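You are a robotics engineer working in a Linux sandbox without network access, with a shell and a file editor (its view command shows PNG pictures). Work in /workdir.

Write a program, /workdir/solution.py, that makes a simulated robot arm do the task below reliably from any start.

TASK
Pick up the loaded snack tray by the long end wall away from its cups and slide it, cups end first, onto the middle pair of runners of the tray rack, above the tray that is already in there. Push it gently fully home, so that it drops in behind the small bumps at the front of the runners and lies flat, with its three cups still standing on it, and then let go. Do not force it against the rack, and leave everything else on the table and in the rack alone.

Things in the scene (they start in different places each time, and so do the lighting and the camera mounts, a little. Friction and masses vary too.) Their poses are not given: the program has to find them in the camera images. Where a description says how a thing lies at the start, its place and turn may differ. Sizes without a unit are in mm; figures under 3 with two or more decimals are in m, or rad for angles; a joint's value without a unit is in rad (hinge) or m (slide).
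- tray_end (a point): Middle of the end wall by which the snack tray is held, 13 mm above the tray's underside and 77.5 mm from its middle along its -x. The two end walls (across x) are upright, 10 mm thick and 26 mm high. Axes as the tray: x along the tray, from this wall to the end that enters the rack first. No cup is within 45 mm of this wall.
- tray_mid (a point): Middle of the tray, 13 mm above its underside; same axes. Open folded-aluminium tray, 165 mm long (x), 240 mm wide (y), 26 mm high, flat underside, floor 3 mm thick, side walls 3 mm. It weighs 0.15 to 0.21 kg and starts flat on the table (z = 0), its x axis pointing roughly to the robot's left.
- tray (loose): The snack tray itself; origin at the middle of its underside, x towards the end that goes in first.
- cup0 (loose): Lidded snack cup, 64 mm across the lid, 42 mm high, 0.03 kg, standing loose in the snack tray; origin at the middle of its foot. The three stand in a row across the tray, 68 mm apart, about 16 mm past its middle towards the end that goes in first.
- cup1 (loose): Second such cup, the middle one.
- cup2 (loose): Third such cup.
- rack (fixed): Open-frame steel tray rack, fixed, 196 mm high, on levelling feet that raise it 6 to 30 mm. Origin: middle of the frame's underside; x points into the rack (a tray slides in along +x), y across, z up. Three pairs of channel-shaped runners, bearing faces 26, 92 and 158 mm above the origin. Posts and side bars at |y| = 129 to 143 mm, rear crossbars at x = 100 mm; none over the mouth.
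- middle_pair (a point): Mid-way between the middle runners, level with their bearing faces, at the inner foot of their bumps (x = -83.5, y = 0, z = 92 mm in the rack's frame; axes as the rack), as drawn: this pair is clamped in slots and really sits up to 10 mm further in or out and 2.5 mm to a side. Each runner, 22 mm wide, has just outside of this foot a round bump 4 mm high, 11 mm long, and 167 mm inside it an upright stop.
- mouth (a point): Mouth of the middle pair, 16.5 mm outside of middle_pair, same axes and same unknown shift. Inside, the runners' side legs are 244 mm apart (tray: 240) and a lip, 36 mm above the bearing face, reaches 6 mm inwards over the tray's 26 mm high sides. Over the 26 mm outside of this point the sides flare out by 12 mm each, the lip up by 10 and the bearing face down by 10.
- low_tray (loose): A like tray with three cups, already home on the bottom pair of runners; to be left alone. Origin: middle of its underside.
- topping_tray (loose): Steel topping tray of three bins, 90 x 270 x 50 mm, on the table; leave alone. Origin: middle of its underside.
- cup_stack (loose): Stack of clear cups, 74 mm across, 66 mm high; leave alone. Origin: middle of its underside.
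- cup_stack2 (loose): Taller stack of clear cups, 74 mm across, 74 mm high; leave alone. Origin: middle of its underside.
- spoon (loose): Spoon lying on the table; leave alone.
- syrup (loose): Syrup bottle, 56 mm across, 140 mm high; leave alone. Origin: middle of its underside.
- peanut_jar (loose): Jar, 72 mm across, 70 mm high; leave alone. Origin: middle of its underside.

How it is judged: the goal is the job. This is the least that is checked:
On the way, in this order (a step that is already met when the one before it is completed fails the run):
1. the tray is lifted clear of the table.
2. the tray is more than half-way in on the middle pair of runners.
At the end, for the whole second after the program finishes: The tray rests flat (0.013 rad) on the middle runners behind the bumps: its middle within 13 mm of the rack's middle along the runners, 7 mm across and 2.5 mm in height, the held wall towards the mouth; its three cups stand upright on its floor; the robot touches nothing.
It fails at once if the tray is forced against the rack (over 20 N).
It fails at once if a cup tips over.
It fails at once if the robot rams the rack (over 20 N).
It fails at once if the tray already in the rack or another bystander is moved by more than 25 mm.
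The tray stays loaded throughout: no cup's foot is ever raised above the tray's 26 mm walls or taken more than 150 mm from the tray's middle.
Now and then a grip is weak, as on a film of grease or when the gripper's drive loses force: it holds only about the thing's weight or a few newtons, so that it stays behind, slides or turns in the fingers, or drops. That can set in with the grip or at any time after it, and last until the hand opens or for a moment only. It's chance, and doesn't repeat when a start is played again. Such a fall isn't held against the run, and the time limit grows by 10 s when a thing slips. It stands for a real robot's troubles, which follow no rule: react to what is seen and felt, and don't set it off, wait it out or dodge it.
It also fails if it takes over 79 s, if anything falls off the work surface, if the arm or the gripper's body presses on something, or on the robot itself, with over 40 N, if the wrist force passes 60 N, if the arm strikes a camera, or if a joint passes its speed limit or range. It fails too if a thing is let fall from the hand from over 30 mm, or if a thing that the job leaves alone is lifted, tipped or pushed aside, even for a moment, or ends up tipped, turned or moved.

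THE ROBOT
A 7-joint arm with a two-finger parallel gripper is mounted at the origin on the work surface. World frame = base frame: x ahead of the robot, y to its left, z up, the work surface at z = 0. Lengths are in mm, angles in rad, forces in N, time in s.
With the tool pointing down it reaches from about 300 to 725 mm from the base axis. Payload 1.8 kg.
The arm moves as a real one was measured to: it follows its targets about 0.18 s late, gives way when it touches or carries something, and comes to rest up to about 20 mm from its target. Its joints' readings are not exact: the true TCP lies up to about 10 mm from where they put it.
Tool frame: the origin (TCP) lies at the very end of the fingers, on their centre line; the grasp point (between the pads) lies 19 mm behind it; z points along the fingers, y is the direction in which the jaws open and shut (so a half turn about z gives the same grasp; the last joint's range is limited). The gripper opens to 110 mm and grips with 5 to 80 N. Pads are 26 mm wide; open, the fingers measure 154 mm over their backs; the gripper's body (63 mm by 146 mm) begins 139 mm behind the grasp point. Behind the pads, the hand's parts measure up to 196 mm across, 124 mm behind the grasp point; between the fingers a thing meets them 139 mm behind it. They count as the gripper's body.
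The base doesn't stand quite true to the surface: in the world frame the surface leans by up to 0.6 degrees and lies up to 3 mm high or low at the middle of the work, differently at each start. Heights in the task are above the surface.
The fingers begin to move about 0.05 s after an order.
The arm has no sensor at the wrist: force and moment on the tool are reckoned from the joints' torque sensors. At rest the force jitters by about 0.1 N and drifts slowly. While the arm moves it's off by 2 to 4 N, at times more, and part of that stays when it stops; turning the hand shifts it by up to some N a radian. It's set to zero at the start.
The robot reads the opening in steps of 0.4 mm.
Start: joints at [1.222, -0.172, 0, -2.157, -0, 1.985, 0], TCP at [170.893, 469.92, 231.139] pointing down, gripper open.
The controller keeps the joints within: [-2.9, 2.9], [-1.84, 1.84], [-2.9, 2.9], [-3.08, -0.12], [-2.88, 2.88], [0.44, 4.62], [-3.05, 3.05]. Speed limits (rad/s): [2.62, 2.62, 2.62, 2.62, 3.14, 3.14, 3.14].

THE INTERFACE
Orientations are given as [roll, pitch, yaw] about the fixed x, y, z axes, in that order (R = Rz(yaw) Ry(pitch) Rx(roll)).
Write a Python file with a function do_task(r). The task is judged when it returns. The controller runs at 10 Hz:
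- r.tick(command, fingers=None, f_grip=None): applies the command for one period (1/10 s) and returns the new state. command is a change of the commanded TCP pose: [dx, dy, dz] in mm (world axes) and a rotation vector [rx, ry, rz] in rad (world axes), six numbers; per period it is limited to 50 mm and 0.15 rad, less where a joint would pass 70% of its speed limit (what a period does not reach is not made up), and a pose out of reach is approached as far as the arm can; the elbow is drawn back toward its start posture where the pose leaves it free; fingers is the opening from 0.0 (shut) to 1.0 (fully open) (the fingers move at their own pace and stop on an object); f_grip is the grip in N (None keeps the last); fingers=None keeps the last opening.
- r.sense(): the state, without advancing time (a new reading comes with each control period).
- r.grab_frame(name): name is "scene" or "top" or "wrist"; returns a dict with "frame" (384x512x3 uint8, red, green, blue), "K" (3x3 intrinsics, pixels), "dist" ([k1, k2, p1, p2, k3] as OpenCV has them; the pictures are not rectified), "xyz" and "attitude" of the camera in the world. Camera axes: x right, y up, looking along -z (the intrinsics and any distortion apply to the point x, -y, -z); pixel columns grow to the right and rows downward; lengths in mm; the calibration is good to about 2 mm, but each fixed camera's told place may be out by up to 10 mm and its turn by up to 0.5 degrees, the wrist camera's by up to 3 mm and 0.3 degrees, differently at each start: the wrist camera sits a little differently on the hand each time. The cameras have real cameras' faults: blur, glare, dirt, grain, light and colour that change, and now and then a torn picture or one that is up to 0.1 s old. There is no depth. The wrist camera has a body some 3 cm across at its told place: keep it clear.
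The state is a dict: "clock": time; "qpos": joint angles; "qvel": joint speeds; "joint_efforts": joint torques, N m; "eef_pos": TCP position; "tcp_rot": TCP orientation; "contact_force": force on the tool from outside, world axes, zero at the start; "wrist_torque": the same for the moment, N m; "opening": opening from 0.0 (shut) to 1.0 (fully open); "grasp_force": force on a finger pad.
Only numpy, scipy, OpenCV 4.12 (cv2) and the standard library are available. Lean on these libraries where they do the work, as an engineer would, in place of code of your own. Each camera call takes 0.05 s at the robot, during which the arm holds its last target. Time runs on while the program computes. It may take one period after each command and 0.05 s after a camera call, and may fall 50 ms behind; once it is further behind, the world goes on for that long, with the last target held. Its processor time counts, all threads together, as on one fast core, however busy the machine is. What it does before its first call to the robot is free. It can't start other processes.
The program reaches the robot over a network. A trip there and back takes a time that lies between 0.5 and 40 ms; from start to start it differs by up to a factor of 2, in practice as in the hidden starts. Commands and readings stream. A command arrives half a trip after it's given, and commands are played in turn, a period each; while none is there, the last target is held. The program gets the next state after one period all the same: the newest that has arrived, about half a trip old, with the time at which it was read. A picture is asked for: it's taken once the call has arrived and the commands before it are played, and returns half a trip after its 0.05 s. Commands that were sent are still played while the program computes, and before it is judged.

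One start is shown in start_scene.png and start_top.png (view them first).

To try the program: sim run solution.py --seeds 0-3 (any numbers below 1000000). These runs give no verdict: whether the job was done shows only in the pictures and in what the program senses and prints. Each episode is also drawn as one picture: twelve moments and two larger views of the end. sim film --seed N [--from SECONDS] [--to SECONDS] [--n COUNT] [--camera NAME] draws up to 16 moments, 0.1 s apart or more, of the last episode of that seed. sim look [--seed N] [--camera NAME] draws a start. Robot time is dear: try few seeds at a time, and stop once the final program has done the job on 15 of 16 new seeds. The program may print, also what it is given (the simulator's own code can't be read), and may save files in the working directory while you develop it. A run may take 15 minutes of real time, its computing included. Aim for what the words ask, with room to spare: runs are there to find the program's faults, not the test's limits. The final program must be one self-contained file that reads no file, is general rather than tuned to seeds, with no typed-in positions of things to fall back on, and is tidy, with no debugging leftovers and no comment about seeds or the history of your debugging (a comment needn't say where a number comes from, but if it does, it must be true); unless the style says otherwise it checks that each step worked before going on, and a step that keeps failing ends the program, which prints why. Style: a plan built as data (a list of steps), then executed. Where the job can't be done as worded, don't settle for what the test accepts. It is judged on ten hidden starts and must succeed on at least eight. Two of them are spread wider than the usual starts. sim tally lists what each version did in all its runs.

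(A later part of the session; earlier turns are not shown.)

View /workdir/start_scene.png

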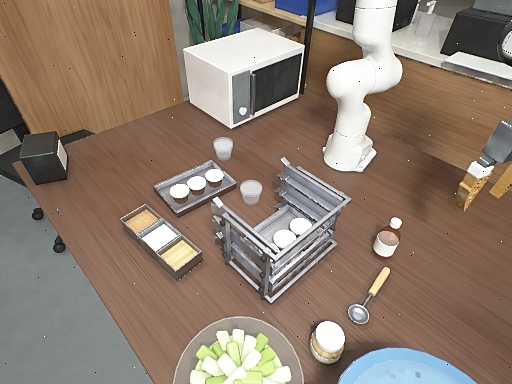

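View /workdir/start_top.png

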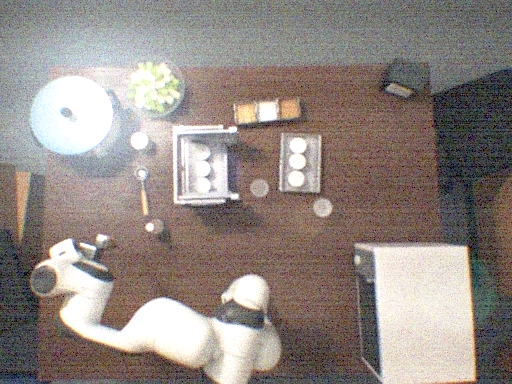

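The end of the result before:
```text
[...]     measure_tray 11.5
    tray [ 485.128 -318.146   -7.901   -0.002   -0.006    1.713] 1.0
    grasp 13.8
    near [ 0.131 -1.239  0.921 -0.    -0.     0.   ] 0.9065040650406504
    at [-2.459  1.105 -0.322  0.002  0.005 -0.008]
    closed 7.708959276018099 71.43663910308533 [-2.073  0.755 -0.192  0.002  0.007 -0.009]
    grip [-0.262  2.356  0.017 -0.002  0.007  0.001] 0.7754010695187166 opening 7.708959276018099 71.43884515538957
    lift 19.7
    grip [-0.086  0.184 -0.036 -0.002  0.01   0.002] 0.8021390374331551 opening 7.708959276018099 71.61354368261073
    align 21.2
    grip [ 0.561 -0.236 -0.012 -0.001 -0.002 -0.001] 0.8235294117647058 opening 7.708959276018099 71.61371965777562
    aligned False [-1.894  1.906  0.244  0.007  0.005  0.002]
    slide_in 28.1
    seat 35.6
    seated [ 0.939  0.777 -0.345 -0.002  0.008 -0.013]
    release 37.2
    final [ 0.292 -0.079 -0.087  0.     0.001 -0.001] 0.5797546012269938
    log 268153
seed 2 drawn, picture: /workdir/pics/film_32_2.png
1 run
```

```bash
cd /workdir; python3 show.py 268153; python3 show.py 268153 15.5 39.5
```

View /workdir/a.png

View /workdir/pics/film_32_2.png

```text
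 15.6 T -492.4  110.8  -48.1   -0.0    0.0    0.0 |e   -1.8   -7.6    7.4 |b   -8.3  -10.9    6.0  -26.8   16.1   -9.0 |F   -0.3    1.9    0.5 |M   -0.7    0.4   -1.3 | 36.1 0
 15.7 T -493.5  107.1  -45.4   -0.0    0.0    0.0 |e   -0.7   -3.9    4.7 |b   -8.7  -12.8    7.9  -29.8   15.1   -9.5 |F   -1.3    1.3   -0.1 |M   -0.5   -0.8   -1.2 | 36.1 0
 15.8 T -494.8  103.4  -42.5    0.0   -0.0   -0.0 |e    0.6   -0.2    1.8 |b   -8.9  -13.8    9.1  -31.0   13.9   -9.9 |F   -0.4    2.3   -0.3 |M   -1.0   -0.7   -1.9 | 36.1 0
 16.1 T -497.1   98.5  -38.3    0.0   -0.0    0.0 |e    2.9    4.6   -2.4 |b   -8.2  -12.6    8.5  -27.7   11.7  -10.0 |F   -0.3    1.9    0.9 |M   -0.2    0.2   -1.4 | 36.1 0
 16.2 T -497.0   98.6  -38.4    0.0   -0.0    0.0 |e    2.8    4.6   -2.3 |b   -7.5  -11.4    7.9  -24.3    9.5  -10.0 |F   -0.6    1.6    0.8 |M   -0.2    0.0   -1.2 | 36.1 0
 16.3 T -496.7   98.6  -39.2    0.0   -0.0    0.0 |e    2.5    4.5   -2.4 |b   -6.8  -10.3    7.3  -20.9    7.3  -10.0 |F   -0.7    1.7    0.9 |M   -0.3   -0.1   -1.3 | 36.1 0
 16.4 T -495.9   99.1  -41.1    0.0   -0.0    0.0 |e    1.8    4.0   -2.9 |b   -6.2   -9.2    6.7  -17.5    5.5  -10.1 |F   -0.2    0.5    0.5 |M    0.1   -0.0   -0.5 | 36.1 0
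 16.5 T -494.9  100.2  -44.7    0.0   -0.0    0.0 |e    0.7    2.9   -3.2 |b   -5.7   -8.2    6.0  -14.7    4.4  -10.1 |F   -1.4    0.2    1.2 |M    0.3    0.0   -0.1 | 36.1 0
 16.6 T -493.4  101.7  -49.7   -0.0    0.0   -0.0 |e   -0.7    1.3   -3.2 |b   -5.5   -7.4    5.2  -12.7    4.3  -10.1 |F   -1.4    1.0    0.3 |M   -0.2   -0.4   -0.8 | 36.1 0
 16.7 T -491.7  103.6  -55.7   -0.0    0.0   -0.0 |e   -2.4   -0.7   -2.9 |b   -5.7   -7.1    4.4  -12.2    5.6  -10.1 |F   -2.1    1.4    0.1 |M   -0.1   -0.9   -1.1 | 36.1 0
 16.8 T -491.1  104.2  -62.4   -0.0    0.0   -0.0 |e   -3.0   -1.5   -2.6 |b   -6.3   -7.3    3.7  -13.3    8.4  -10.0 |F   -1.4    1.4    0.3 |M   -0.2   -0.2   -1.0 | 36.1 0
 16.9 T -491.6  103.7  -69.7   -0.0    0.0   -0.0 |e   -2.4   -1.0   -2.1 |b   -7.1   -7.7    3.0  -15.3   12.1   -9.9 |F   -1.6    1.3    1.0 |M   -0.5    0.1   -1.0 | 36.1 0
 17.0 T -492.6  102.5  -77.4   -0.0    0.0   -0.0 |e   -1.4   -0.0   -1.3 |b   -7.7   -7.9    2.5  -17.3   15.7   -9.8 |F   -1.5    1.5   -0.6 |M   -0.5   -0.9   -1.0 | 36.1 0
 17.1 T -493.8  101.2  -85.1   -0.0    0.0   -0.0 |e   -0.2    1.1   -0.4 |b   -8.0   -7.9    2.2  -19.0   18.8   -9.8 |F   -0.8    1.8   -0.3 |M   -0.7   -0.4   -1.5 | 36.1 0
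 17.2 T -494.7  100.2  -92.6   -0.0    0.0   -0.0 |e    0.7    2.1    0.7 |b   -8.1   -7.6    2.1  -20.1   21.3   -9.8 |F   -1.4    0.8   -0.0 |M   -0.4   -0.3   -0.7 | 36.1 0
 17.3 T -495.2   99.7  -99.4   -0.0    0.0   -0.0 |e    1.2    2.5    1.7 |b   -7.9   -7.1    2.3  -20.7   23.2   -9.8 |F   -0.5    1.5    0.6 |M   -0.5    0.5   -1.1 | 36.1 0
 17.4 T -495.3   99.6 -105.1   -0.0    0.0   -0.0 |e    1.3    2.5    2.5 |b   -7.6   -6.5    2.7  -20.8   24.5   -9.8 |F   -1.4    0.9   -1.3 |M   -0.2   -1.3   -1.0 | 36.1 0
 17.5 T -495.0   99.8 -109.3   -0.0    0.0   -0.0 |e    1.1    2.3    2.9 |b   -7.3   -5.9    3.3  -20.5   25.5   -9.9 |F   -0.8    1.0    1.6 |M    0.2   -1.2   -0.7 | 36.1 2
 17.6 T -495.2   99.4 -109.5    0.0   -0.0    0.0 |e    1.3    2.5    0.6 |b   -7.0   -5.3    4.0  -20.0   26.3   -9.9 |F   -0.7    1.6    3.6 |M    3.0   -4.1   -0.4 | 36.1 2
 17.7 T -495.2   99.4 -109.5    0.0   -0.0    0.0 |e    1.3    2.6   -0.3 |b   -6.7   -4.7    4.2  -19.1   26.9  -10.0 |F   -0.9    1.4    3.7 |M    3.0   -3.1   -0.3 | 36.1 2
 17.8 T -495.2   99.4 -109.5    0.0   -0.0    0.0 |e    1.3    2.5   -0.3 |b   -6.3   -4.0    4.1  -18.1   27.6   -9.9 |F   -0.8    1.6    3.6 |M    2.6   -3.1   -0.6 | 36.1 2
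 17.9 T -495.2   99.4 -109.5    0.0   -0.0    0.0 |e    1.3    2.5   -0.3 |b   -6.0   -3.4    4.0  -17.1   28.3   -9.9 |F   -0.9    1.6    3.7 |M    2.3   -3.3   -0.7 | 36.1 2
 18.0 T -495.2   99.4 -109.5    0.0   -0.0    0.0 |e    1.3    2.6   -0.3 |b   -5.7   -2.7    3.9  -16.1   29.1  -10.0 |F   -1.0    1.5    3.9 |M    2.2   -3.2   -0.4 | 36.1 2
 18.1 T -495.2   99.4 -109.6    0.0   -0.0    0.0 |e    1.3    2.6   -0.3 |b   -5.4   -2.1    3.9  -15.2   29.7  -10.4 |F   -0.7    1.3    4.5 |M    1.9   -3.3   -0.5 | 36.1 2
 18.2 T -495.2   99.4 -109.6    0.0   -0.0    0.0 |e    1.3    2.6   -0.2 |b   -5.1   -1.5    3.8  -14.4   30.1  -11.1 |F   -0.3    1.0    5.2 |M    2.0   -3.1   -0.3 | 36.1 2
 18.3 T -495.2   99.4 -109.6    0.0   -0.0    0.0 |e    1.3    2.6   -0.2 |b   -4.7   -0.8    3.7  -13.7   30.4  -12.3 |F   -0.3    0.9    5.0 |M    1.3   -2.7   -0.5 | 36.1 2
 18.4 T -495.2   99.4 -109.6    0.0   -0.0    0.0 |e    1.2    2.5   -0.3 |b   -4.4   -0.2    3.7  -13.0   30.6  -13.7 |F   -0.4    1.0    5.4 |M    0.6   -2.4   -0.7 | 36.1 2
 18.5 T -495.1   99.5 -109.5    0.0   -0.0    0.0 |e    1.2    2.5   -0.3 |b   -4.1    0.5    3.6  -12.2   30.5  -15.4 |F   -0.5    0.8    5.0 |M   -0.2   -2.2   -0.8 | 36.1 2
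 18.6 T -495.1   99.5 -109.5    0.0   -0.0    0.0 |e    1.2    2.5   -0.3 |b   -3.8    1.1    3.5  -11.3   30.2  -17.2 |F   -0.3    0.6    4.8 |M   -0.9   -1.9   -0.9 | 36.1 2
 18.7 T -495.1   99.5 -109.5    0.0   -0.0    0.0 |e    1.2    2.4   -0.3 |b   -3.5    1.7    3.5  -10.2   29.8  -19.2 |F   -0.4    0.3    4.8 |M   -1.7   -1.6   -0.8 | 36.1 2
 18.8 T -495.0   99.6 -109.5    0.0   -0.0    0.0 |e    1.1    2.4   -0.3 |b   -3.5    1.7    3.5  -10.2   29.8  -19.2 |F    1.1    0.4    5.2 |M   -0.0   -8.2   -0.6 | 34.3 2
 18.9 T -494.7   99.8 -109.6    0.0   -0.0    0.0 |e    0.8    2.1   -0.2 |b   -3.5    1.7    3.5  -10.2   29.8  -19.2 |F    1.2    0.5    3.7 |M   -1.4   -5.2   -1.1 | 8.1 32
 19.0 T -494.8   99.9 -109.6    0.0   -0.0    0.0 |e    0.8    2.0   -0.2 |b   -3.5    1.7    3.5  -10.2   29.8  -19.2 |F    0.1   -0.1    4.4 |M   -2.3   -2.3   -1.4 | 7.7 71
 19.1 T -494.7   99.9 -109.6    0.0   -0.0    0.0 |e    0.8    2.0   -0.2 |b   -3.5    1.7    3.5  -10.2   29.8  -19.2 |F    0.1    0.2    4.4 |M   -1.9   -1.9   -1.2 | 7.7 71
 19.2 T -494.7   99.9 -109.6    0.0   -0.0    0.0 |e    0.8    2.1   -0.2 |b   -3.5    1.7    3.5  -10.2   29.8  -19.2 |F    0.1    0.1    4.5 |M   -1.9   -1.6   -1.4 | 7.7 71
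 19.3 T -494.7   99.9 -109.6    0.0   -0.0    0.0 |e    0.8    2.1   -0.2 |b   -3.5    1.7    3.5  -10.2   29.8  -19.2 |F    0.1   -0.0    4.3 |M   -1.7   -1.5   -1.4 | 7.7 71
 19.4 T -494.7   99.9 -109.6    0.0   -0.0    0.0 |e    0.8    2.1   -0.2 |b   -3.5    1.7    3.5  -10.2   29.8  -19.2 |F   -0.0   -0.2    4.2 |M   -1.8   -1.5   -1.5 | 7.7 71
 19.8 T -417.6  113.2 -116.3   -2.3    6.7  116.2 |e    0.8    2.1   -0.2 |b   -3.4    2.1    3.4   -8.8   29.3  -21.0 |F    0.1    0.0    4.2 |M   -2.1   -1.3   -1.5 | 7.7 71
 19.9 T -417.6  113.2 -116.3   -2.2    6.8  116.1 |e    0.8    2.1   -0.2 |b   -3.2    2.5    3.4   -7.5   28.9  -22.9 |F    0.1   -0.2    4.0 |M   -2.3   -1.4   -1.3 | 7.7 71
 20.0 T -417.6  113.2 -116.3   -2.0    7.0  115.5 |e    0.8    2.0    0.4 |b   -3.0    2.9    3.4   -6.1   28.4  -24.7 |F    0.0   -0.5    2.9 |M   -3.3   -1.0   -1.1 | 7.7 71
 20.1 T -417.6  113.1 -116.3   -1.7    7.4  114.8 |e    0.9    2.0    1.9 |b   -2.9    3.3    3.4   -4.8   27.9  -26.5 |F   -0.0   -0.1    1.9 |M   -2.5   -1.8   -0.9 | 7.7 71
 20.2 T -417.7  113.2 -116.3   -1.3    7.8  113.8 |e    0.9    1.9    4.3 |b   -2.7    3.8    3.8   -3.5   27.3  -28.1 |F    0.0    0.6    0.6 |M   -2.0   -2.2   -1.0 | 7.7 71
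 20.3 T -417.7  113.5 -116.2   -0.6    8.1  112.3 |e    1.0    1.4    7.1 |b   -2.5    4.1    4.7   -2.3   26.7  -29.4 |F   -0.3    0.6   -1.2 |M   -1.6   -2.1   -1.2 | 7.7 71
 20.4 T -417.9  114.0 -115.9   -0.2    8.7  110.7 |e    1.2    0.8   10.0 |b   -2.3    4.4    6.1   -1.3   25.9  -30.5 |F   -0.1    0.8   -2.2 |M   -1.0   -2.6   -0.9 | 7.7 71
 20.5 T -418.4  114.0 -114.6   -0.7   10.7  110.3 |e    1.7    0.7   12.0 |b   -2.1    4.6    8.1   -0.3   25.1  -31.3 |F   -0.4    0.4   -3.3 |M   -0.3    0.3   -0.2 | 7.7 72
 20.6 T -419.6  113.8 -112.5   -1.7   14.3  110.3 |e    2.9    0.9   12.9 |b   -1.7    4.7   10.5    0.8   23.8  -32.0 |F   -0.9    0.7   -4.2 |M   -0.2    0.6   -0.6 | 7.7 72
 20.7 T -420.0  113.8 -109.2   -2.1   15.5  109.8 |e    3.3    0.9   12.4 |b   -1.2    4.9   13.1    2.2   21.8  -32.6 |F   -1.1    0.5   -4.1 |M   -0.3    0.7   -0.5 | 7.7 72
 20.8 T -419.5  114.2 -104.6   -1.3   14.3  109.2 |e    2.8    0.4   10.3 |b   -0.5    5.1   15.6    3.6   19.6  -33.2 |F   -1.2    0.9   -4.0 |M   -0.3    0.5   -0.8 | 7.7 72
 20.9 T -418.6  114.6  -99.6   -0.5   12.4  108.8 |e    1.9   -0.0    7.1 |b    0.1    5.2   17.7    4.9   17.7  -33.7 |F   -1.2    0.9   -3.6 |M   -0.3    0.6   -0.6 | 7.7 72
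 21.0 T -417.6  114.9  -95.2    0.2   10.5  108.4 |e    1.0   -0.4    3.4 |b    0.5    5.2   19.1    5.9   16.0  -34.1 |F   -0.7    0.7   -3.4 |M   -0.4    0.8   -0.6 | 7.7 72
 21.3 T -416.2  115.8  -90.4   -0.9   17.0  109.6 |e   -0.7   -1.0   -1.9 |b    0.3    5.0   18.7    6.5   15.5  -34.3 |F   -0.6    1.3   -3.4 |M   -0.5    1.1   -0.9 | 7.7 72
 21.4 T -416.1  115.9  -90.4   -0.6   16.7  109.5 |e   -0.8   -1.2   -1.8 |b    0.2    4.8   18.3    7.1   14.9  -34.5 |F   -0.6    0.9   -3.5 |M   -0.4    1.1   -0.7 | 7.7 72
 21.5 T -415.8  116.2  -90.4    0.0   15.8  109.5 |e   -1.1   -1.5   -0.8 |b    0.0    4.5   18.0    7.6   14.4  -34.7 |F   -0.6    0.9   -3.3 |M   -0.7    1.5   -0.6 | 7.7 72
 21.6 T -415.3  116.6  -89.7    1.1   14.3  109.5 |e   -1.6   -2.0    1.4 |b   -0.2    4.2   17.8    8.0   14.1  -34.8 |F   -1.6    0.7   -3.2 |M   -0.4    1.4   -0.6 | 7.7 72
 21.7 T -414.5  117.2  -87.3    2.1   12.5  109.5 |e   -2.3   -2.8    3.5 |b   -0.5    3.8   18.1    8.2   14.0  -34.9 |F   -1.0    1.3   -3.2 |M   -0.6    1.7   -1.1 | 7.7 72
 21.8 T -413.8  117.5  -82.7    3.0   10.6  109.7 |e   -3.0   -3.4    4.8 |b   -1.0    3.3   18.8    8.1   14.1  -35.0 |F   -1.9    0.5   -4.4 |M   -0.2    0.4   -0.4 | 7.7 72
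 21.9 T -413.6  117.2  -75.8    3.4    8.9  109.9 |e   -3.1   -3.4    4.7 |b   -1.5    2.6   19.7    7.8   14.4  -35.0 |F   -2.3    0.7   -3.7 |M   -0.3    0.8   -0.4 | 7.7 72
 22.0 T -413.9  116.2  -67.1    3.1    7.8  110.1 |e   -2.8   -2.8    3.7 |b   -2.2    1.9   20.7    7.4   14.8  -35.0 |F   -1.7    1.4   -3.9 |M   -0.8    0.8   -0.9 | 7.7 72
 22.1 T -414.5  115.0  -57.3    2.3    7.1  110.3 |e   -2.2   -1.9    2.2 |b   -2.7    1.4   21.4    7.0   15.2  -34.9 |F   -0.5    0.7   -2.6 |M   -0.4    2.1   -0.6 | 7.7 72
 22.2 T -415.2  113.7  -47.1    1.4    6.5  110.5 |e   -1.5   -1.1    0.6 |b   -3.2    1.0   21.8    6.8   15.6  -34.8 |F   -0.7    0.7   -2.9 |M   -0.5    1.9   -0.5 | 7.7 72
 22.3 T -415.8  112.5  -37.1    0.7    5.9  110.7 |e   -0.9   -0.4   -0.6 |b   -3.5    0.8   22.0    6.7   15.8  -34.5 |F   -1.4    0.8   -3.6 |M   -0.6    1.2   -0.6 | 7.7 72
 22.4 T -416.3  111.6  -27.7    0.1    5.2  110.9 |e   -0.4    0.2   -1.5 |b   -3.7    0.7   21.8    6.7   15.9  -34.3 |F   -2.5    1.7   -3.7 |M   -0.8    0.6   -1.3 | 7.7 72
 22.5 T -416.6  110.8  -19.0   -0.2    4.4  111.0 |e    0.0    0.5   -1.9 |b   -3.7    0.7   21.5    6.8   15.9  -33.9 |F   -1.6    0.9   -3.7 |M   -0.6    1.0   -0.7 | 7.7 72
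 22.6 T -416.9  110.2  -11.2   -0.4    3.6  111.2 |e    0.3    0.8   -2.0 |b   -3.7    0.8   21.2    6.9   15.8  -33.5 |F   -1.4    1.4   -3.2 |M   -0.7    1.2   -1.0 | 7.7 72
 22.7 T -417.1  109.7   -4.5   -0.5    2.8  111.4 |e    0.5    0.9   -1.9 |b   -3.7    1.0   20.8    7.0   15.7  -33.0 |F   -1.3    1.2   -2.3 |M   -0.6    2.0   -0.9 | 7.7 72
 22.8 T -417.2  109.4    1.0   -0.5    2.1  111.5 |e    0.6    0.9   -1.7 |b   -3.6    1.2   20.4    7.2   15.5  -32.4 |F   -0.7    1.7   -2.9 |M   -0.7    1.7   -1.1 | 7.7 72
 22.9 T -417.2  109.2    5.3   -0.6    1.6  111.6 |e    0.7    1.0   -1.5 |b   -3.5    1.3   20.0    7.3   15.3  -31.8 |F   -1.2    0.7   -2.2 |M   -0.5    2.3   -0.7 | 7.7 72
 23.0 T -417.2  109.0    8.0   -0.7    1.3  111.7 |e    0.7    1.0   -1.4 |b   -3.3    1.5   19.7    7.4   15.0  -31.2 |F   -0.8    0.8   -2.1 |M   -0.5    2.4   -0.8 | 7.7 72
 23.1 T -417.2  109.0    9.1   -0.9    1.1  111.8 |e    0.6    1.0   -1.5 |b   -3.2    1.7   19.4    7.6   14.8  -30.6 |F   -1.3    1.5   -1.9 |M   -0.7    2.4   -1.1 | 7.7 72
 23.2 T -416.7  108.9    9.1   -0.7    0.6  112.5 |e    0.7    0.8   -1.5 |b   -3.1    1.9   19.1    7.7   14.6  -29.9 |F   -1.1    1.6   -2.1 |M   -0.4    2.5   -1.2 | 7.7 72
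 23.3 T -415.5  108.2    9.1   -0.8   -0.3  114.5 |e    1.4    0.6   -1.5 |b   -2.9    2.1   18.8    7.8   14.4  -29.5 |F   -1.1    1.7   -2.0 |M   -0.6    2.6   -1.2 | 7.7 72
 23.4 T -413.5  106.9    9.2   -1.4   -1.5  117.0 |e    2.3    0.7   -1.5 |b   -2.6    2.2   18.5    7.9   14.5  -29.7 |F   -2.0    2.0   -2.4 |M   -0.6    2.5   -1.5 | 7.7 72
 23.5 T -410.4  104.4    9.2   -2.5   -3.1  116.4 |e    3.2    1.0   -1.4 |b   -2.2    2.4   18.2    8.2   14.8  -30.7 |F   -2.0    1.6   -2.1 |M   -0.5    2.8   -1.3 | 7.7 72
 23.6 T -406.3  101.0    9.3   -3.8   -5.0  113.3 |e    4.0    1.6   -1.4 |b   -1.5    2.5   18.0    8.6   15.4  -32.1 |F   -1.2    1.8   -2.9 |M   -0.3    2.4   -1.3 | 7.7 72
 23.7 T -401.2   96.6    9.4   -4.6   -6.4  108.7 |e    4.7    2.5   -1.4 |b   -0.7    2.9   17.7    9.3   16.4  -33.5 |F   -2.5    1.6   -2.8 |M   -0.3    2.2   -1.2 | 7.7 72
 23.8 T -394.7   91.8    9.2   -4.1   -7.4  103.6 |e    4.9    3.5   -1.2 |b    0.2    3.4   17.4   10.1   17.7  -34.6 |F   -2.1    0.9   -1.5 |M   -0.5    3.6   -0.7 | 7.7 72
 23.9 T -386.6   87.2    8.8   -1.8   -8.3   98.2 |e    4.0    3.9   -0.7 |b    1.2    4.1   17.1   10.8   19.2  -35.5 |F   -1.1    1.1   -2.9 |M   -0.5    2.8   -0.8 | 7.7 72
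 24.0 T -377.1   83.0    8.4    1.6   -9.3   92.7 |e    2.5    3.6   -0.3 |b    2.0    4.9   17.0   11.1   20.9  -36.2 |F   -1.6    1.4   -3.0 |M   -0.9    2.3   -1.2 | 7.7 72
 24.1 T -367.0   79.1    8.2    5.2  -10.0   87.2 |e    0.7    2.7   -0.1 |b    2.5    5.6   16.9   10.7   22.7  -36.7 |F   -2.0    0.5   -2.4 |M   -0.4    2.4   -0.4 | 7.7 72
 24.2 T -356.5   75.4    8.3    8.6  -10.4   81.5 |e   -1.0    1.4   -0.2 |b    2.6    6.1   16.9    9.5   24.6  -37.1 |F   -0.6   -0.1   -2.3 |M   -0.4    2.9    0.1 | 7.7 72
 24.3 T -345.9   71.8    8.7   11.7  -10.6   75.7 |e   -2.3   -0.2   -0.5 |b    2.4    6.4   16.9    7.7   26.6  -37.4 |F   -2.1    1.0   -2.5 |M   -0.8    2.1   -0.8 | 7.7 72
 24.4 T -335.5   68.1    9.1   14.3  -10.6   69.7 |e   -3.3   -1.9   -1.0 |b    2.0    6.4   16.8    5.3   28.6  -37.6 |F   -1.3    1.0   -2.2 |M   -0.8    2.7   -0.6 | 7.7 72
 24.5 T -325.3   64.3    9.5   16.6  -10.4   63.7 |e   -4.0   -3.5   -1.4 |b    1.3    6.0   16.6    2.3   30.6  -37.8 |F   -1.9    1.5   -2.2 |M   -1.2    2.4   -1.0 | 7.7 72
 24.6 T -315.3   60.2    9.7   18.6  -10.2   57.8 |e   -4.3   -5.0   -1.7 |b    0.5    5.3   16.3   -1.1   32.6  -37.9 |F   -2.1    1.3   -2.1 |M   -1.0    2.2   -0.9 | 7.7 72
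 24.7 T -305.5   55.9    9.8   20.2   -9.8   51.9 |e   -4.4   -6.2   -1.9 |b   -0.4    4.3   15.9   -4.9   34.5  -37.9 |F   -2.3    2.3   -3.0 |M   -1.1    1.6   -1.7 | 7.7 72
 24.8 T -296.3   50.8    9.6   19.7   -8.3   46.1 |e   -4.1   -6.5   -1.9 |b   -1.2    3.1   15.6   -9.0   36.3  -37.9 |F   -1.8    1.5   -2.3 |M   -0.9    2.2   -1.1 | 7.7 72
< truncated lines 87-146 >
...2  -31.5    8.1  -40.5 |F   -1.7    0.0   -3.2 |M   -2.6    3.5   -0.5 | 7.7 72
 31.2 T -129.5    2.1    6.9    4.1    1.5    0.9 |e   -0.7   -2.0   -0.7 |b    3.5   -1.0   16.1  -32.3    8.3  -40.7 |F   -2.1    1.2   -3.6 |M   -2.4    2.6   -1.2 | 7.7 71
 31.3 T -124.7    2.1    6.9    3.9    1.5    0.7 |e   -1.0   -2.0   -0.7 |b    3.4   -1.4   16.0  -33.2    8.7  -40.9 |F   -1.5    0.6   -3.4 |M   -1.9    2.8   -0.6 | 7.7 71
 31.4 T -119.8    2.1    6.8    3.9    1.4    0.5 |e   -1.4   -2.0   -0.6 |b    3.2   -1.8   15.8  -33.9    9.2  -41.0 |F   -1.6    0.6   -3.5 |M   -1.3    2.0   -0.6 | 7.7 71
 31.5 T -115.0    2.0    6.7    3.9    1.3    0.3 |e   -1.7   -2.0   -0.6 |b    2.9   -2.2   15.7  -34.7    9.9  -41.1 |F   -1.2    0.4   -3.2 |M   -0.6    2.3   -0.2 | 7.7 71
 31.6 T -110.2    1.9    6.7    3.6    1.3   -0.1 |e   -2.0   -1.9   -0.6 |b    2.6   -2.6   15.6  -35.5   10.7  -41.2 |F   -1.7    1.4   -3.8 |M   -0.7    1.1   -1.0 | 7.7 71
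 31.7 T -105.5    1.5    6.7    2.9    1.3   -0.8 |e   -2.2   -1.6   -0.6 |b    2.2   -3.0   15.5  -36.2   11.7  -41.2 |F   -1.5    1.5   -1.8 |M   -0.7    2.4   -1.0 | 7.7 71
 31.8 T -100.8    1.1    6.7    2.1    1.4   -1.5 |e   -2.3   -1.2   -0.7 |b    1.8   -3.3   15.3  -36.8   12.9  -41.0 |F   -1.0    0.8   -3.1 |M   -0.4    1.5   -0.7 | 7.7 71
 31.9 T  -96.2    0.6    6.7    1.3    1.4   -2.1 |e   -2.4   -0.8   -0.7 |b    1.3   -3.5   15.2  -37.2   14.2  -40.7 |F   -0.5    1.4   -3.2 |M   -0.6    1.7   -0.9 | 7.7 71
 32.0 T  -91.6    0.2    6.6    0.6    1.5   -2.7 |e   -2.5   -0.5   -0.7 |b    0.8   -3.7   15.1  -37.5   15.6  -40.3 |F   -1.6    1.6   -3.4 |M   -0.7    1.1   -1.0 | 7.7 71
 32.1 T  -87.0   -0.1    6.5    0.2    1.5   -3.3 |e   -2.6   -0.2   -0.5 |b    0.3   -3.7   14.9  -37.6   17.1  -39.7 |F   -1.5    1.4   -3.6 |M   -0.6    0.9   -1.0 | 7.7 71
 32.2 T  -82.4   -0.3    6.2   -0.1    1.5   -3.7 |e   -2.7   -0.0   -0.4 |b   -0.2   -3.8   14.8  -37.6   18.9  -39.1 |F   -1.3    1.2   -3.1 |M   -0.6    1.3   -0.8 | 7.7 71
 32.3 T  -78.0   -0.3    6.0   -0.0    2.6   -3.6 |e   -2.6    0.1   -0.2 |b   -0.8   -3.8   14.7  -37.6   20.7  -38.4 |F   -0.8    0.9   -2.8 |M   -0.3    1.8   -0.6 | 7.7 71
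 32.4 T  -74.0   -0.3    5.6    0.3    4.9   -3.3 |e   -2.1    0.1   -0.0 |b   -1.3   -3.8   14.7  -37.6   22.5  -37.6 |F   -1.7    0.6   -2.9 |M   -0.2    1.1   -0.3 | 7.7 71
 32.5 T  -70.1   -0.2    5.2    0.7    7.7   -2.7 |e   -1.6   -0.0    0.1 |b   -1.7   -3.8   14.7  -37.6   24.0  -37.0 |F   -2.0    2.8   -2.3 |M   -1.2    1.5   -2.0 | 7.7 71
 32.6 T  -66.1   -0.1    4.9    1.0   10.5   -2.1 |e   -1.0   -0.1    0.1 |b   -2.0   -3.8   14.7  -37.8   25.1  -36.4 |F   -1.9    2.2   -2.2 |M   -0.9    1.4   -1.6 | 7.7 71
 32.7 T  -62.1    0.0    4.7    1.3   13.0   -1.6 |e   -0.6   -0.1    0.1 |b   -2.2   -3.8   14.7  -38.0   25.7  -36.0 |F   -1.2    1.2   -2.6 |M   -0.6    1.5   -0.9 | 7.7 71
 32.8 T  -57.9    0.1    4.5    1.5   15.2   -1.1 |e   -0.3   -0.2    0.1 |b   -2.3   -3.8   14.8  -38.2   26.0  -35.7 |F   -1.8    1.4   -2.5 |M   -0.5    1.2   -1.0 | 7.7 71
 32.9 T  -53.7    0.2    4.3    1.6   17.0   -0.7 |e   -0.0   -0.3    0.1 |b   -2.4   -3.9   14.8  -38.5   26.0  -35.5 |F   -1.3    1.0   -2.3 |M   -0.3    1.6   -0.7 | 7.7 71
 33.0 T  -49.3    0.3    4.2    1.6   18.5   -0.4 |e    0.1   -0.3    0.0 |b   -2.4   -3.9   14.8  -38.8   25.8  -35.3 |F   -1.5    1.7   -2.4 |M   -0.6    1.2   -1.2 | 7.7 71
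 33.1 T  -44.9    0.3    4.2    1.5   19.6   -0.1 |e    0.2   -0.3   -0.0 |b   -2.4   -4.0   14.8  -39.1   25.5  -35.2 |F   -1.6    0.7   -2.0 |M   -0.3    1.6   -0.5 | 7.7 71
 33.2 T  -40.5    0.3    4.1    1.5   20.6    0.0 |e    0.3   -0.3   -0.0 |b   -2.3   -4.0   14.8  -39.4   25.1  -35.2 |F   -1.7    2.4   -3.1 |M   -1.0    0.5   -1.6 | 7.7 71
 33.3 T  -36.0    0.4    4.0    1.4   21.3    0.1 |e    0.3   -0.3   -0.0 |b   -2.3   -4.1   14.8  -39.7   24.6  -35.2 |F   -2.2    2.0   -2.4 |M   -0.9    1.1   -1.4 | 7.7 71
 33.4 T  -31.8    0.4    3.9    1.3   21.9    0.2 |e    0.1   -0.3   -0.1 |b   -2.2   -4.2   14.8  -40.0   24.2  -35.2 |F   -1.7    1.9   -3.3 |M   -0.9    0.2   -1.2 | 7.7 71
 33.5 T  -28.0    0.4    3.9    1.2   22.0    0.4 |e   -0.1   -0.3   -0.0 |b   -2.2   -4.2   14.8  -40.3   23.8  -35.3 |F   -1.5    1.7   -3.2 |M   -0.8    0.3   -1.2 | 7.7 71
 33.6 T  -24.7    0.4    3.9    1.1   22.0    0.5 |e   -0.2   -0.3   -0.0 |b   -2.2   -4.3   14.8  -40.5   23.4  -35.4 |F   -0.7    1.7   -2.6 |M   -0.8    1.1   -1.0 | 7.7 71
 33.7 T  -21.8    0.4    3.9    0.9   22.0    0.5 |e   -0.2   -0.3   -0.0 |b   -2.3   -4.4   14.8  -40.7   22.9  -35.4 |F   -2.4    1.2   -2.6 |M   -0.5    0.7   -0.7 | 7.7 71
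 33.8 T  -19.4    0.3    3.9    0.8   22.0    0.6 |e   -0.2   -0.3   -0.0 |b   -2.3   -4.4   14.8  -40.9   22.5  -35.5 |F   -1.8    0.7   -1.8 |M   -0.2    1.3   -0.5 | 7.7 71
 33.9 T  -17.2    0.3    3.9    0.6   22.0    0.7 |e   -0.1   -0.2   -0.0 |b   -2.3   -4.5   14.8  -41.1   22.2  -35.7 |F   -2.2    1.3   -2.6 |M   -0.6    0.7   -0.8 | 7.7 71
 34.0 T  -15.2    0.2    3.8    0.5   21.9    0.8 |e   -0.1   -0.2    0.0 |b   -2.4   -4.5   14.8  -41.2   21.8  -35.8 |F   -2.9    0.7   -3.3 |M   -0.3   -0.2   -0.4 | 7.7 71
 34.1 T  -13.4    0.2    3.8    0.4   21.9    0.9 |e   -0.1   -0.1    0.0 |b   -2.4   -4.6   14.8  -41.3   21.4  -35.9 |F   -2.2   -0.0   -3.0 |M   -0.0    0.3    0.1 | 7.7 71
 34.2 T  -11.7    0.2    3.8    0.3   21.9    1.0 |e   -0.2   -0.1    0.0 |b   -2.4   -4.6   14.8  -41.4   21.0  -36.1 |F   -2.3    0.6   -3.8 |M   -0.5   -0.2   -0.3 | 7.7 71
 34.3 T  -10.2    0.2    3.8    0.3   21.9    1.1 |e   -0.3   -0.1    0.0 |b   -2.5   -4.6   14.8  -41.5   20.6  -36.3 |F   -2.3    0.5   -3.6 |M   -0.3   -0.1   -0.2 | 7.7 71
 34.4 T   -8.9    0.2    3.8    0.2   21.9    1.3 |e   -0.4   -0.1    0.0 |b   -2.5   -4.6   14.8  -41.5   20.2  -36.6 |F   -1.7    0.7   -3.2 |M   -0.3    0.3   -0.5 | 7.7 71
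 34.5 T   -7.7    0.2    3.8    0.2   21.9    1.3 |e   -0.4   -0.1    0.0 |b   -2.6   -4.6   14.8  -41.6   19.8  -36.8 |F   -2.2    0.2   -3.5 |M   -0.2   -0.1   -0.1 | 7.7 71
 34.6 T   -6.5    0.2    3.8    0.2   21.8    1.4 |e   -0.4   -0.0    0.0 |b   -2.7   -4.7   14.8  -41.6   19.5  -37.1 |F   -1.8    0.7   -3.7 |M   -0.5   -0.0   -0.3 | 7.7 71
 34.7 T   -5.3    0.2    3.8    0.1   21.8    1.4 |e   -0.4   -0.0    0.0 |b   -2.8   -4.7   14.8  -41.6   19.1  -37.3 |F   -1.5    1.3   -3.5 |M   -0.7    0.4   -0.8 | 7.7 71
 34.8 T   -4.1    0.2    3.8    0.1   21.8    1.4 |e   -0.4   -0.1    0.0 |b   -2.8   -4.7   14.8  -41.7   18.7  -37.6 |F   -1.8    1.7   -3.6 |M   -0.8   -0.0   -1.2 | 7.7 71
 34.9 T   -2.9    0.2    3.8    0.1   21.8    1.4 |e   -0.4   -0.1    0.0 |b   -2.9   -4.7   14.8  -41.7   18.4  -37.9 |F   -2.4    1.4   -3.2 |M   -0.7    0.0   -0.9 | 7.7 71
 35.0 T   -1.7    0.2    3.8    0.1   21.9    1.4 |e   -0.4   -0.1    0.0 |b   -3.0   -4.7   14.8  -41.7   18.0  -38.2 |F   -2.1    1.6   -3.1 |M   -0.8    0.2   -1.0 | 7.7 71
 35.1 T   -0.7    0.2    3.8    0.1   22.0    1.3 |e   -0.2   -0.1    0.0 |b   -3.1   -4.7   14.8  -41.7   17.6  -38.5 |F   -2.5    1.5   -3.2 |M   -0.6    0.4   -1.1 | 7.7 71
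 35.2 T    0.3    0.2    3.8    0.1   22.2    1.1 |e    0.0   -0.1    0.1 |b   -3.1   -4.7   14.8  -41.8   17.2  -38.7 |F   -1.8    1.7   -3.4 |M   -0.8    0.4   -1.2 | 7.7 71
 35.3 T    1.2    0.2    3.7    0.1   22.4    0.6 |e    0.3   -0.1    0.1 |b   -3.1   -4.7   14.8  -41.8   16.8  -38.9 |F   -2.2    0.8   -3.1 |M   -0.2    2.6   -1.3 | 7.7 71
 35.4 T    1.4    0.0    3.7    0.1   22.8   -1.3 |e    1.3   -0.1    0.1 |b   -3.0   -4.8   14.8  -41.8   16.3  -39.0 |F   -2.8    0.7   -3.2 |M    0.1    2.7   -0.7 | 7.7 71
 35.5 T    1.5   -0.0    3.7    0.1   23.1   -1.8 |e    2.4   -0.1    0.0 |b   -2.8   -4.8   14.8  -41.8   15.8  -38.8 |F   -3.4    0.9   -3.2 |M    0.1    4.2   -0.7 | 7.7 71
 35.6 T    1.5   -0.0    3.7   -0.0   23.5   -2.0 |e    3.6   -0.1   -0.0 |b   -2.3   -4.8   14.9  -41.8   15.1  -38.4 |F   -4.1    1.0   -3.2 |M    0.6    6.2   -0.6 | 7.7 71
 35.7 T    1.6   -0.0    3.8   -0.1   23.8   -2.2 |e    4.7   -0.1   -0.1 |b   -1.8   -4.8   14.9  -41.8   14.6  -38.1 |F   -4.5    0.8   -3.2 |M    0.9    8.2   -0.2 | 7.7 71
 35.8 T    1.6   -0.1    3.8   -0.2   24.1   -2.2 |e    5.9   -0.1   -0.1 |b   -1.0   -4.9   14.8  -41.8   14.0  -37.8 |F   -4.6    0.5   -3.0 |M    1.0    8.7   -0.2 | 7.7 71
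 35.9 T    1.6   -0.0    3.8   -0.2   24.4   -2.1 |e    5.8   -0.1   -0.2 |b   -0.2   -4.9   14.8  -41.8   13.4  -37.5 |F   -4.5    0.5   -3.0 |M    0.8    8.5   -0.4 | 7.7 71
 36.0 T    1.6   -0.0    3.7   -0.2   24.7   -2.1 |e    5.5   -0.1   -0.6 |b    0.7   -4.9   14.8  -41.7   12.7  -37.2 |F   -4.4    0.3   -3.1 |M    0.5    8.1   -0.4 | 7.7 71
 36.1 T    1.5   -0.0    3.6   -0.4   24.8   -2.1 |e    4.9   -0.1   -1.0 |b    1.5   -4.9   14.7  -41.7   11.8  -36.9 |F   -4.2    0.3   -3.0 |M    0.0    7.3   -0.6 | 7.7 71
 36.2 T    1.5   -0.1    3.2   -1.1   25.0   -2.1 |e    4.3   -0.1   -1.3 |b    2.3   -4.9   14.6  -41.7   10.6  -36.5 |F   -3.5    0.8   -3.0 |M   -0.3    6.5   -1.0 | 7.7 71
 36.3 T    1.5   -0.1    2.7   -1.9   25.0   -2.1 |e    3.5   -0.1   -1.5 |b    2.9   -4.9   14.4  -41.5    9.1  -36.2 |F   -2.9    0.8   -2.9 |M   -0.6    5.7   -0.7 | 7.7 71
 36.4 T    1.4   -0.0    2.0   -2.6   25.0   -2.1 |e    2.8   -0.2   -1.7 |b    3.5   -5.0   14.1  -41.2    7.2  -35.9 |F   -2.5    1.6   -2.7 |M   -0.9    4.2   -1.3 | 7.7 71
 36.5 T    1.4    0.1    1.2   -3.0   24.2   -3.2 |e    1.9   -0.4   -1.7 |b    3.9   -5.0   13.9  -40.8    4.9  -35.6 |F   -2.6    1.7   -2.3 |M   -1.0    5.0   -1.1 | 7.7 71
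 36.6 T    1.4    0.2    0.6   -3.1   22.0   -6.1 |e    1.2   -0.7   -1.7 |b    4.2   -5.0   13.6  -40.3    2.4  -35.1 |F   -3.1    1.2   -2.6 |M   -0.6    4.8    0.2 | 7.7 71
 36.7 T    1.2    0.3    0.1   -2.7   19.7   -9.6 |e    0.8   -1.1   -1.7 |b    4.3   -5.1   13.4  -39.9   -0.1  -34.2 |F   -3.1    1.6   -2.0 |M   -0.3    5.4    0.5 | 7.7 71
 36.8 T    0.8    0.6   -0.3   -1.8   17.2  -13.1 |e    0.6   -1.6   -1.6 |b    4.5   -5.3   13.1  -39.5   -2.6  -32.8 |F   -2.7    0.7   -2.4 |M    0.1    5.6    1.2 | 7.7 71
 36.9 T    0.7    0.7   -0.4   -1.6   14.1  -14.4 |e    0.4   -1.8   -1.5 |b    4.5   -5.5   13.0  -39.3   -4.2  -31.5 |F   -2.7    0.4   -2.8 |M   -0.3    5.7    1.1 | 7.7 71
 37.0 T    0.7    0.7   -0.5   -1.8   11.5  -14.4 |e    0.3   -1.9   -1.4 |b    4.5   -5.6   12.8  -39.1   -5.5  -30.0 |F   -2.5    0.6   -2.6 |M   -0.5    6.0    1.0 | 7.7 71
 37.1 T    0.8    0.7   -0.5   -2.1    9.6  -13.7 |e    0.2   -1.8   -1.3 |b    4.6   -5.8   12.7  -38.9   -6.7  -28.6 |F   -2.5    0.5   -2.6 |M   -0.5    6.1    0.9 | 7.7 71
 37.2 T    0.9    0.8   -0.3   -2.2    8.1  -12.6 |e    0.1   -1.8   -1.3 |b    4.6   -6.0   12.5  -38.7   -7.6  -27.2 |F   -2.3    0.3   -2.5 |M   -0.7    6.1    1.2 | 7.7 71
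 37.3 T    1.1    0.8   -0.2   -2.4    6.6  -11.6 |e   -0.1   -1.7   -1.3 |b    4.6   -6.0   12.5  -38.7   -7.6  -27.2 |F   -1.3    0.3   -1.5 |M    0.0    2.7   -0.1 | 9.1 10
 37.4 T    3.0   -0.3    0.6   -4.8    0.8  -14.5 |e   -2.0   -0.9   -1.7 |b    4.6   -6.0   12.5  -38.7   -7.6  -27.2 |F   -0.8    0.9    0.4 |M   -0.3   -0.2   -0.6 | 31.2 0
 37.5 T    4.2   -0.8    0.9   -6.0   -1.8  -15.5 |e   -3.2   -0.5   -1.8 |b    4.6   -6.0   12.5  -38.7   -7.6  -27.2 |F   -0.8    0.9    0.2 |M   -0.1   -0.1   -0.6 | 35.4 0
 37.6 T    4.7   -0.8    1.0   -6.1   -2.5  -15.6 |e   -3.6   -0.4   -1.8 |b    4.6   -6.0   12.5  -38.7   -7.6  -27.2 |F   -1.0    0.9    0.7 |M   -0.3    0.1   -0.8 | 36.1 0
 37.7 T    4.8   -0.8    1.0   -6.2   -2.8  -15.7 |e   -3.8   -0.4   -1.8 |b    4.6   -6.0   12.5  -38.7   -7.6  -27.2 |F   -1.3    1.0    0.6 |M   -0.2    0.2   -0.6 | 36.1 0
 37.8 T    4.9   -0.9    1.1   -6.2   -2.9  -15.8 |e   -3.8   -0.4   -1.8 |b    4.6   -6.0   12.5  -38.7   -7.6  -27.2 |F   -1.4    0.8    0.7 |M   -0.0    0.2   -0.5 | 36.1 0
 37.9 T    4.9   -0.9    1.1   -6.1   -3.0  -15.8 |e   -3.8   -0.4   -1.8 |b    3.8   -6.1   12.2  -37.5   -7.1  -24.1 |F   -1.3    0.9    0.8 |M    0.0    0.2   -0.5 | 36.1 0
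 38.0 T    4.9   -0.8    1.1   -6.2   -3.0  -15.2 |e   -3.8   -0.4   -1.9 |b    3.1   -6.2   11.8  -36.3   -6.5  -20.9 |F   -1.3    1.0    0.7 |M    0.0    0.2   -0.7 | 36.1 0
 38.1 T    4.8   -0.7    1.3   -6.7   -2.9  -13.0 |e   -3.7   -0.3   -1.0 |b    2.3   -6.3   11.4  -35.0   -5.9  -17.9 |F   -1.5    0.3    0.1 |M    0.2   -0.2   -0.1 | 36.1 0
 38.2 T    4.3   -1.0    2.6   -8.9   -2.7  -10.4 |e   -3.2    0.1    1.0 |b    1.6   -6.3   11.2  -33.7   -5.3  -15.3 |F   -1.5    1.1   -0.9 |M   -0.1   -0.9   -0.8 | 36.1 0
 38.3 T    3.5   -2.1    5.5  -14.0   -2.4   -7.8 |e   -2.4    1.4    3.0 |b    0.9   -6.3   11.4  -31.9   -4.8  -13.2 |F   -1.7    1.5   -0.7 |M    0.2   -0.9   -0.7 | 36.1 0
 38.4 T    2.8   -4.7   10.3  -22.9   -2.0   -5.6 |e   -1.7    4.0    4.3 |b    0.4   -6.0   12.0  -29.1   -4.3  -11.6 |F   -1.1    1.9   -1.0 |M   -0.4   -0.6   -1.5 | 36.1 0
 38.5 T    2.2   -6.4   16.8  -28.0   -1.7   -3.8 |e   -1.1    5.8    4.8 |b    0.1   -5.2   12.9  -24.5   -3.9  -10.5 |F   -1.8    1.4   -0.9 |M   -0.1   -1.0   -0.9 | 36.1 0
 38.6 T    1.7   -6.3   24.7  -26.8   -1.4   -2.3 |e   -0.6    5.8    4.3 |b   -0.1   -4.1   13.9  -18.9   -3.5   -9.7 |F   -1.2    1.1   -1.2 |M    0.0   -1.2   -0.8 | 36.1 0
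 38.7 T    1.5   -5.6   33.5  -23.1   -1.3   -1.1 |e   -0.3    5.2    2.9 |b   -0.2   -2.9   14.7  -13.6   -3.3   -9.3 |F   -1.0    1.1   -0.7 |M    0.0   -0.8   -0.7 | 36.1 0
 38.8 T    1.3   -4.6   42.3  -18.7   -1.1   -0.2 |e   -0.2    4.2    1.1 |b   -0.3   -1.9   15.3   -9.0   -3.0   -9.0 |F   -0.0    0.5   -0.6 |M    0.1   -0.4   -0.3 | 36.1 0
 38.9 T    1.3   -3.5   50.3  -14.4   -1.1    0.4 |e   -0.1    3.2   -0.6 |b   -0.3   -1.0   15.5   -5.2   -2.8   -9.0 |F   -0.9    0.7    0.1 |M    0.1   -0.3   -0.5 | 36.1 0
 39.0 T    1.3   -2.6   56.6  -10.8   -1.0    0.7 |e   -0.1    2.3   -2.0 |b   -0.4   -0.4   15.4   -2.4   -2.6   -9.1 |F   -0.1    0.6   -0.3 |M    0.1   -0.3   -0.4 | 36.1 0
 39.1 T    1.3   -2.0   60.8   -7.9   -1.0    0.9 |e   -0.1    1.7   -3.0 |b   -0.4   -0.4   15.4   -2.4   -2.6   -9.1 |F   -0.7    1.4   -0.8 |M   -0.2   -1.1   -0.9 | 36.1 0
 39.2 T    1.3   -1.5   62.9   -5.6   -1.0    1.1 |e   -0.2    1.3   -3.8 |b   -0.4   -0.4   15.4   -2.4   -2.6   -9.1 |F   -1.1    1.5   -0.9 |M   -0.3   -1.1   -1.1 | 36.1 0
 39.3 T    1.8   -0.8   64.5   -3.1   -1.1    1.9 |e    0.1    1.4   -2.8 |b   -0.4   -0.4   15.4   -2.4   -2.6   -9.1 |F   -1.8    1.5   -1.8 |M   -0.5   -1.3   -1.1 | 36.1 0
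 39.4 T    3.2    0.8   68.4    0.2   -1.0    4.4 |e    0.8    1.9    0.5 |b   -0.4   -0.4   15.4   -2.4   -2.6   -9.1 |F   -2.6   -0.0   -1.3 |M   -0.1   -1.0    0.1 | 36.1 0
 39.5 T    5.7    3.3   76.6    3.1   -0.9    9.0 |e    1.3    2.7    3.1 |b   -0.4   -0.4   15.4   -2.4   -2.6   -9.1 |F   -1.6    0.7   -3.0 |M   -0.7   -2.0   -0.5 | 36.1 0
```

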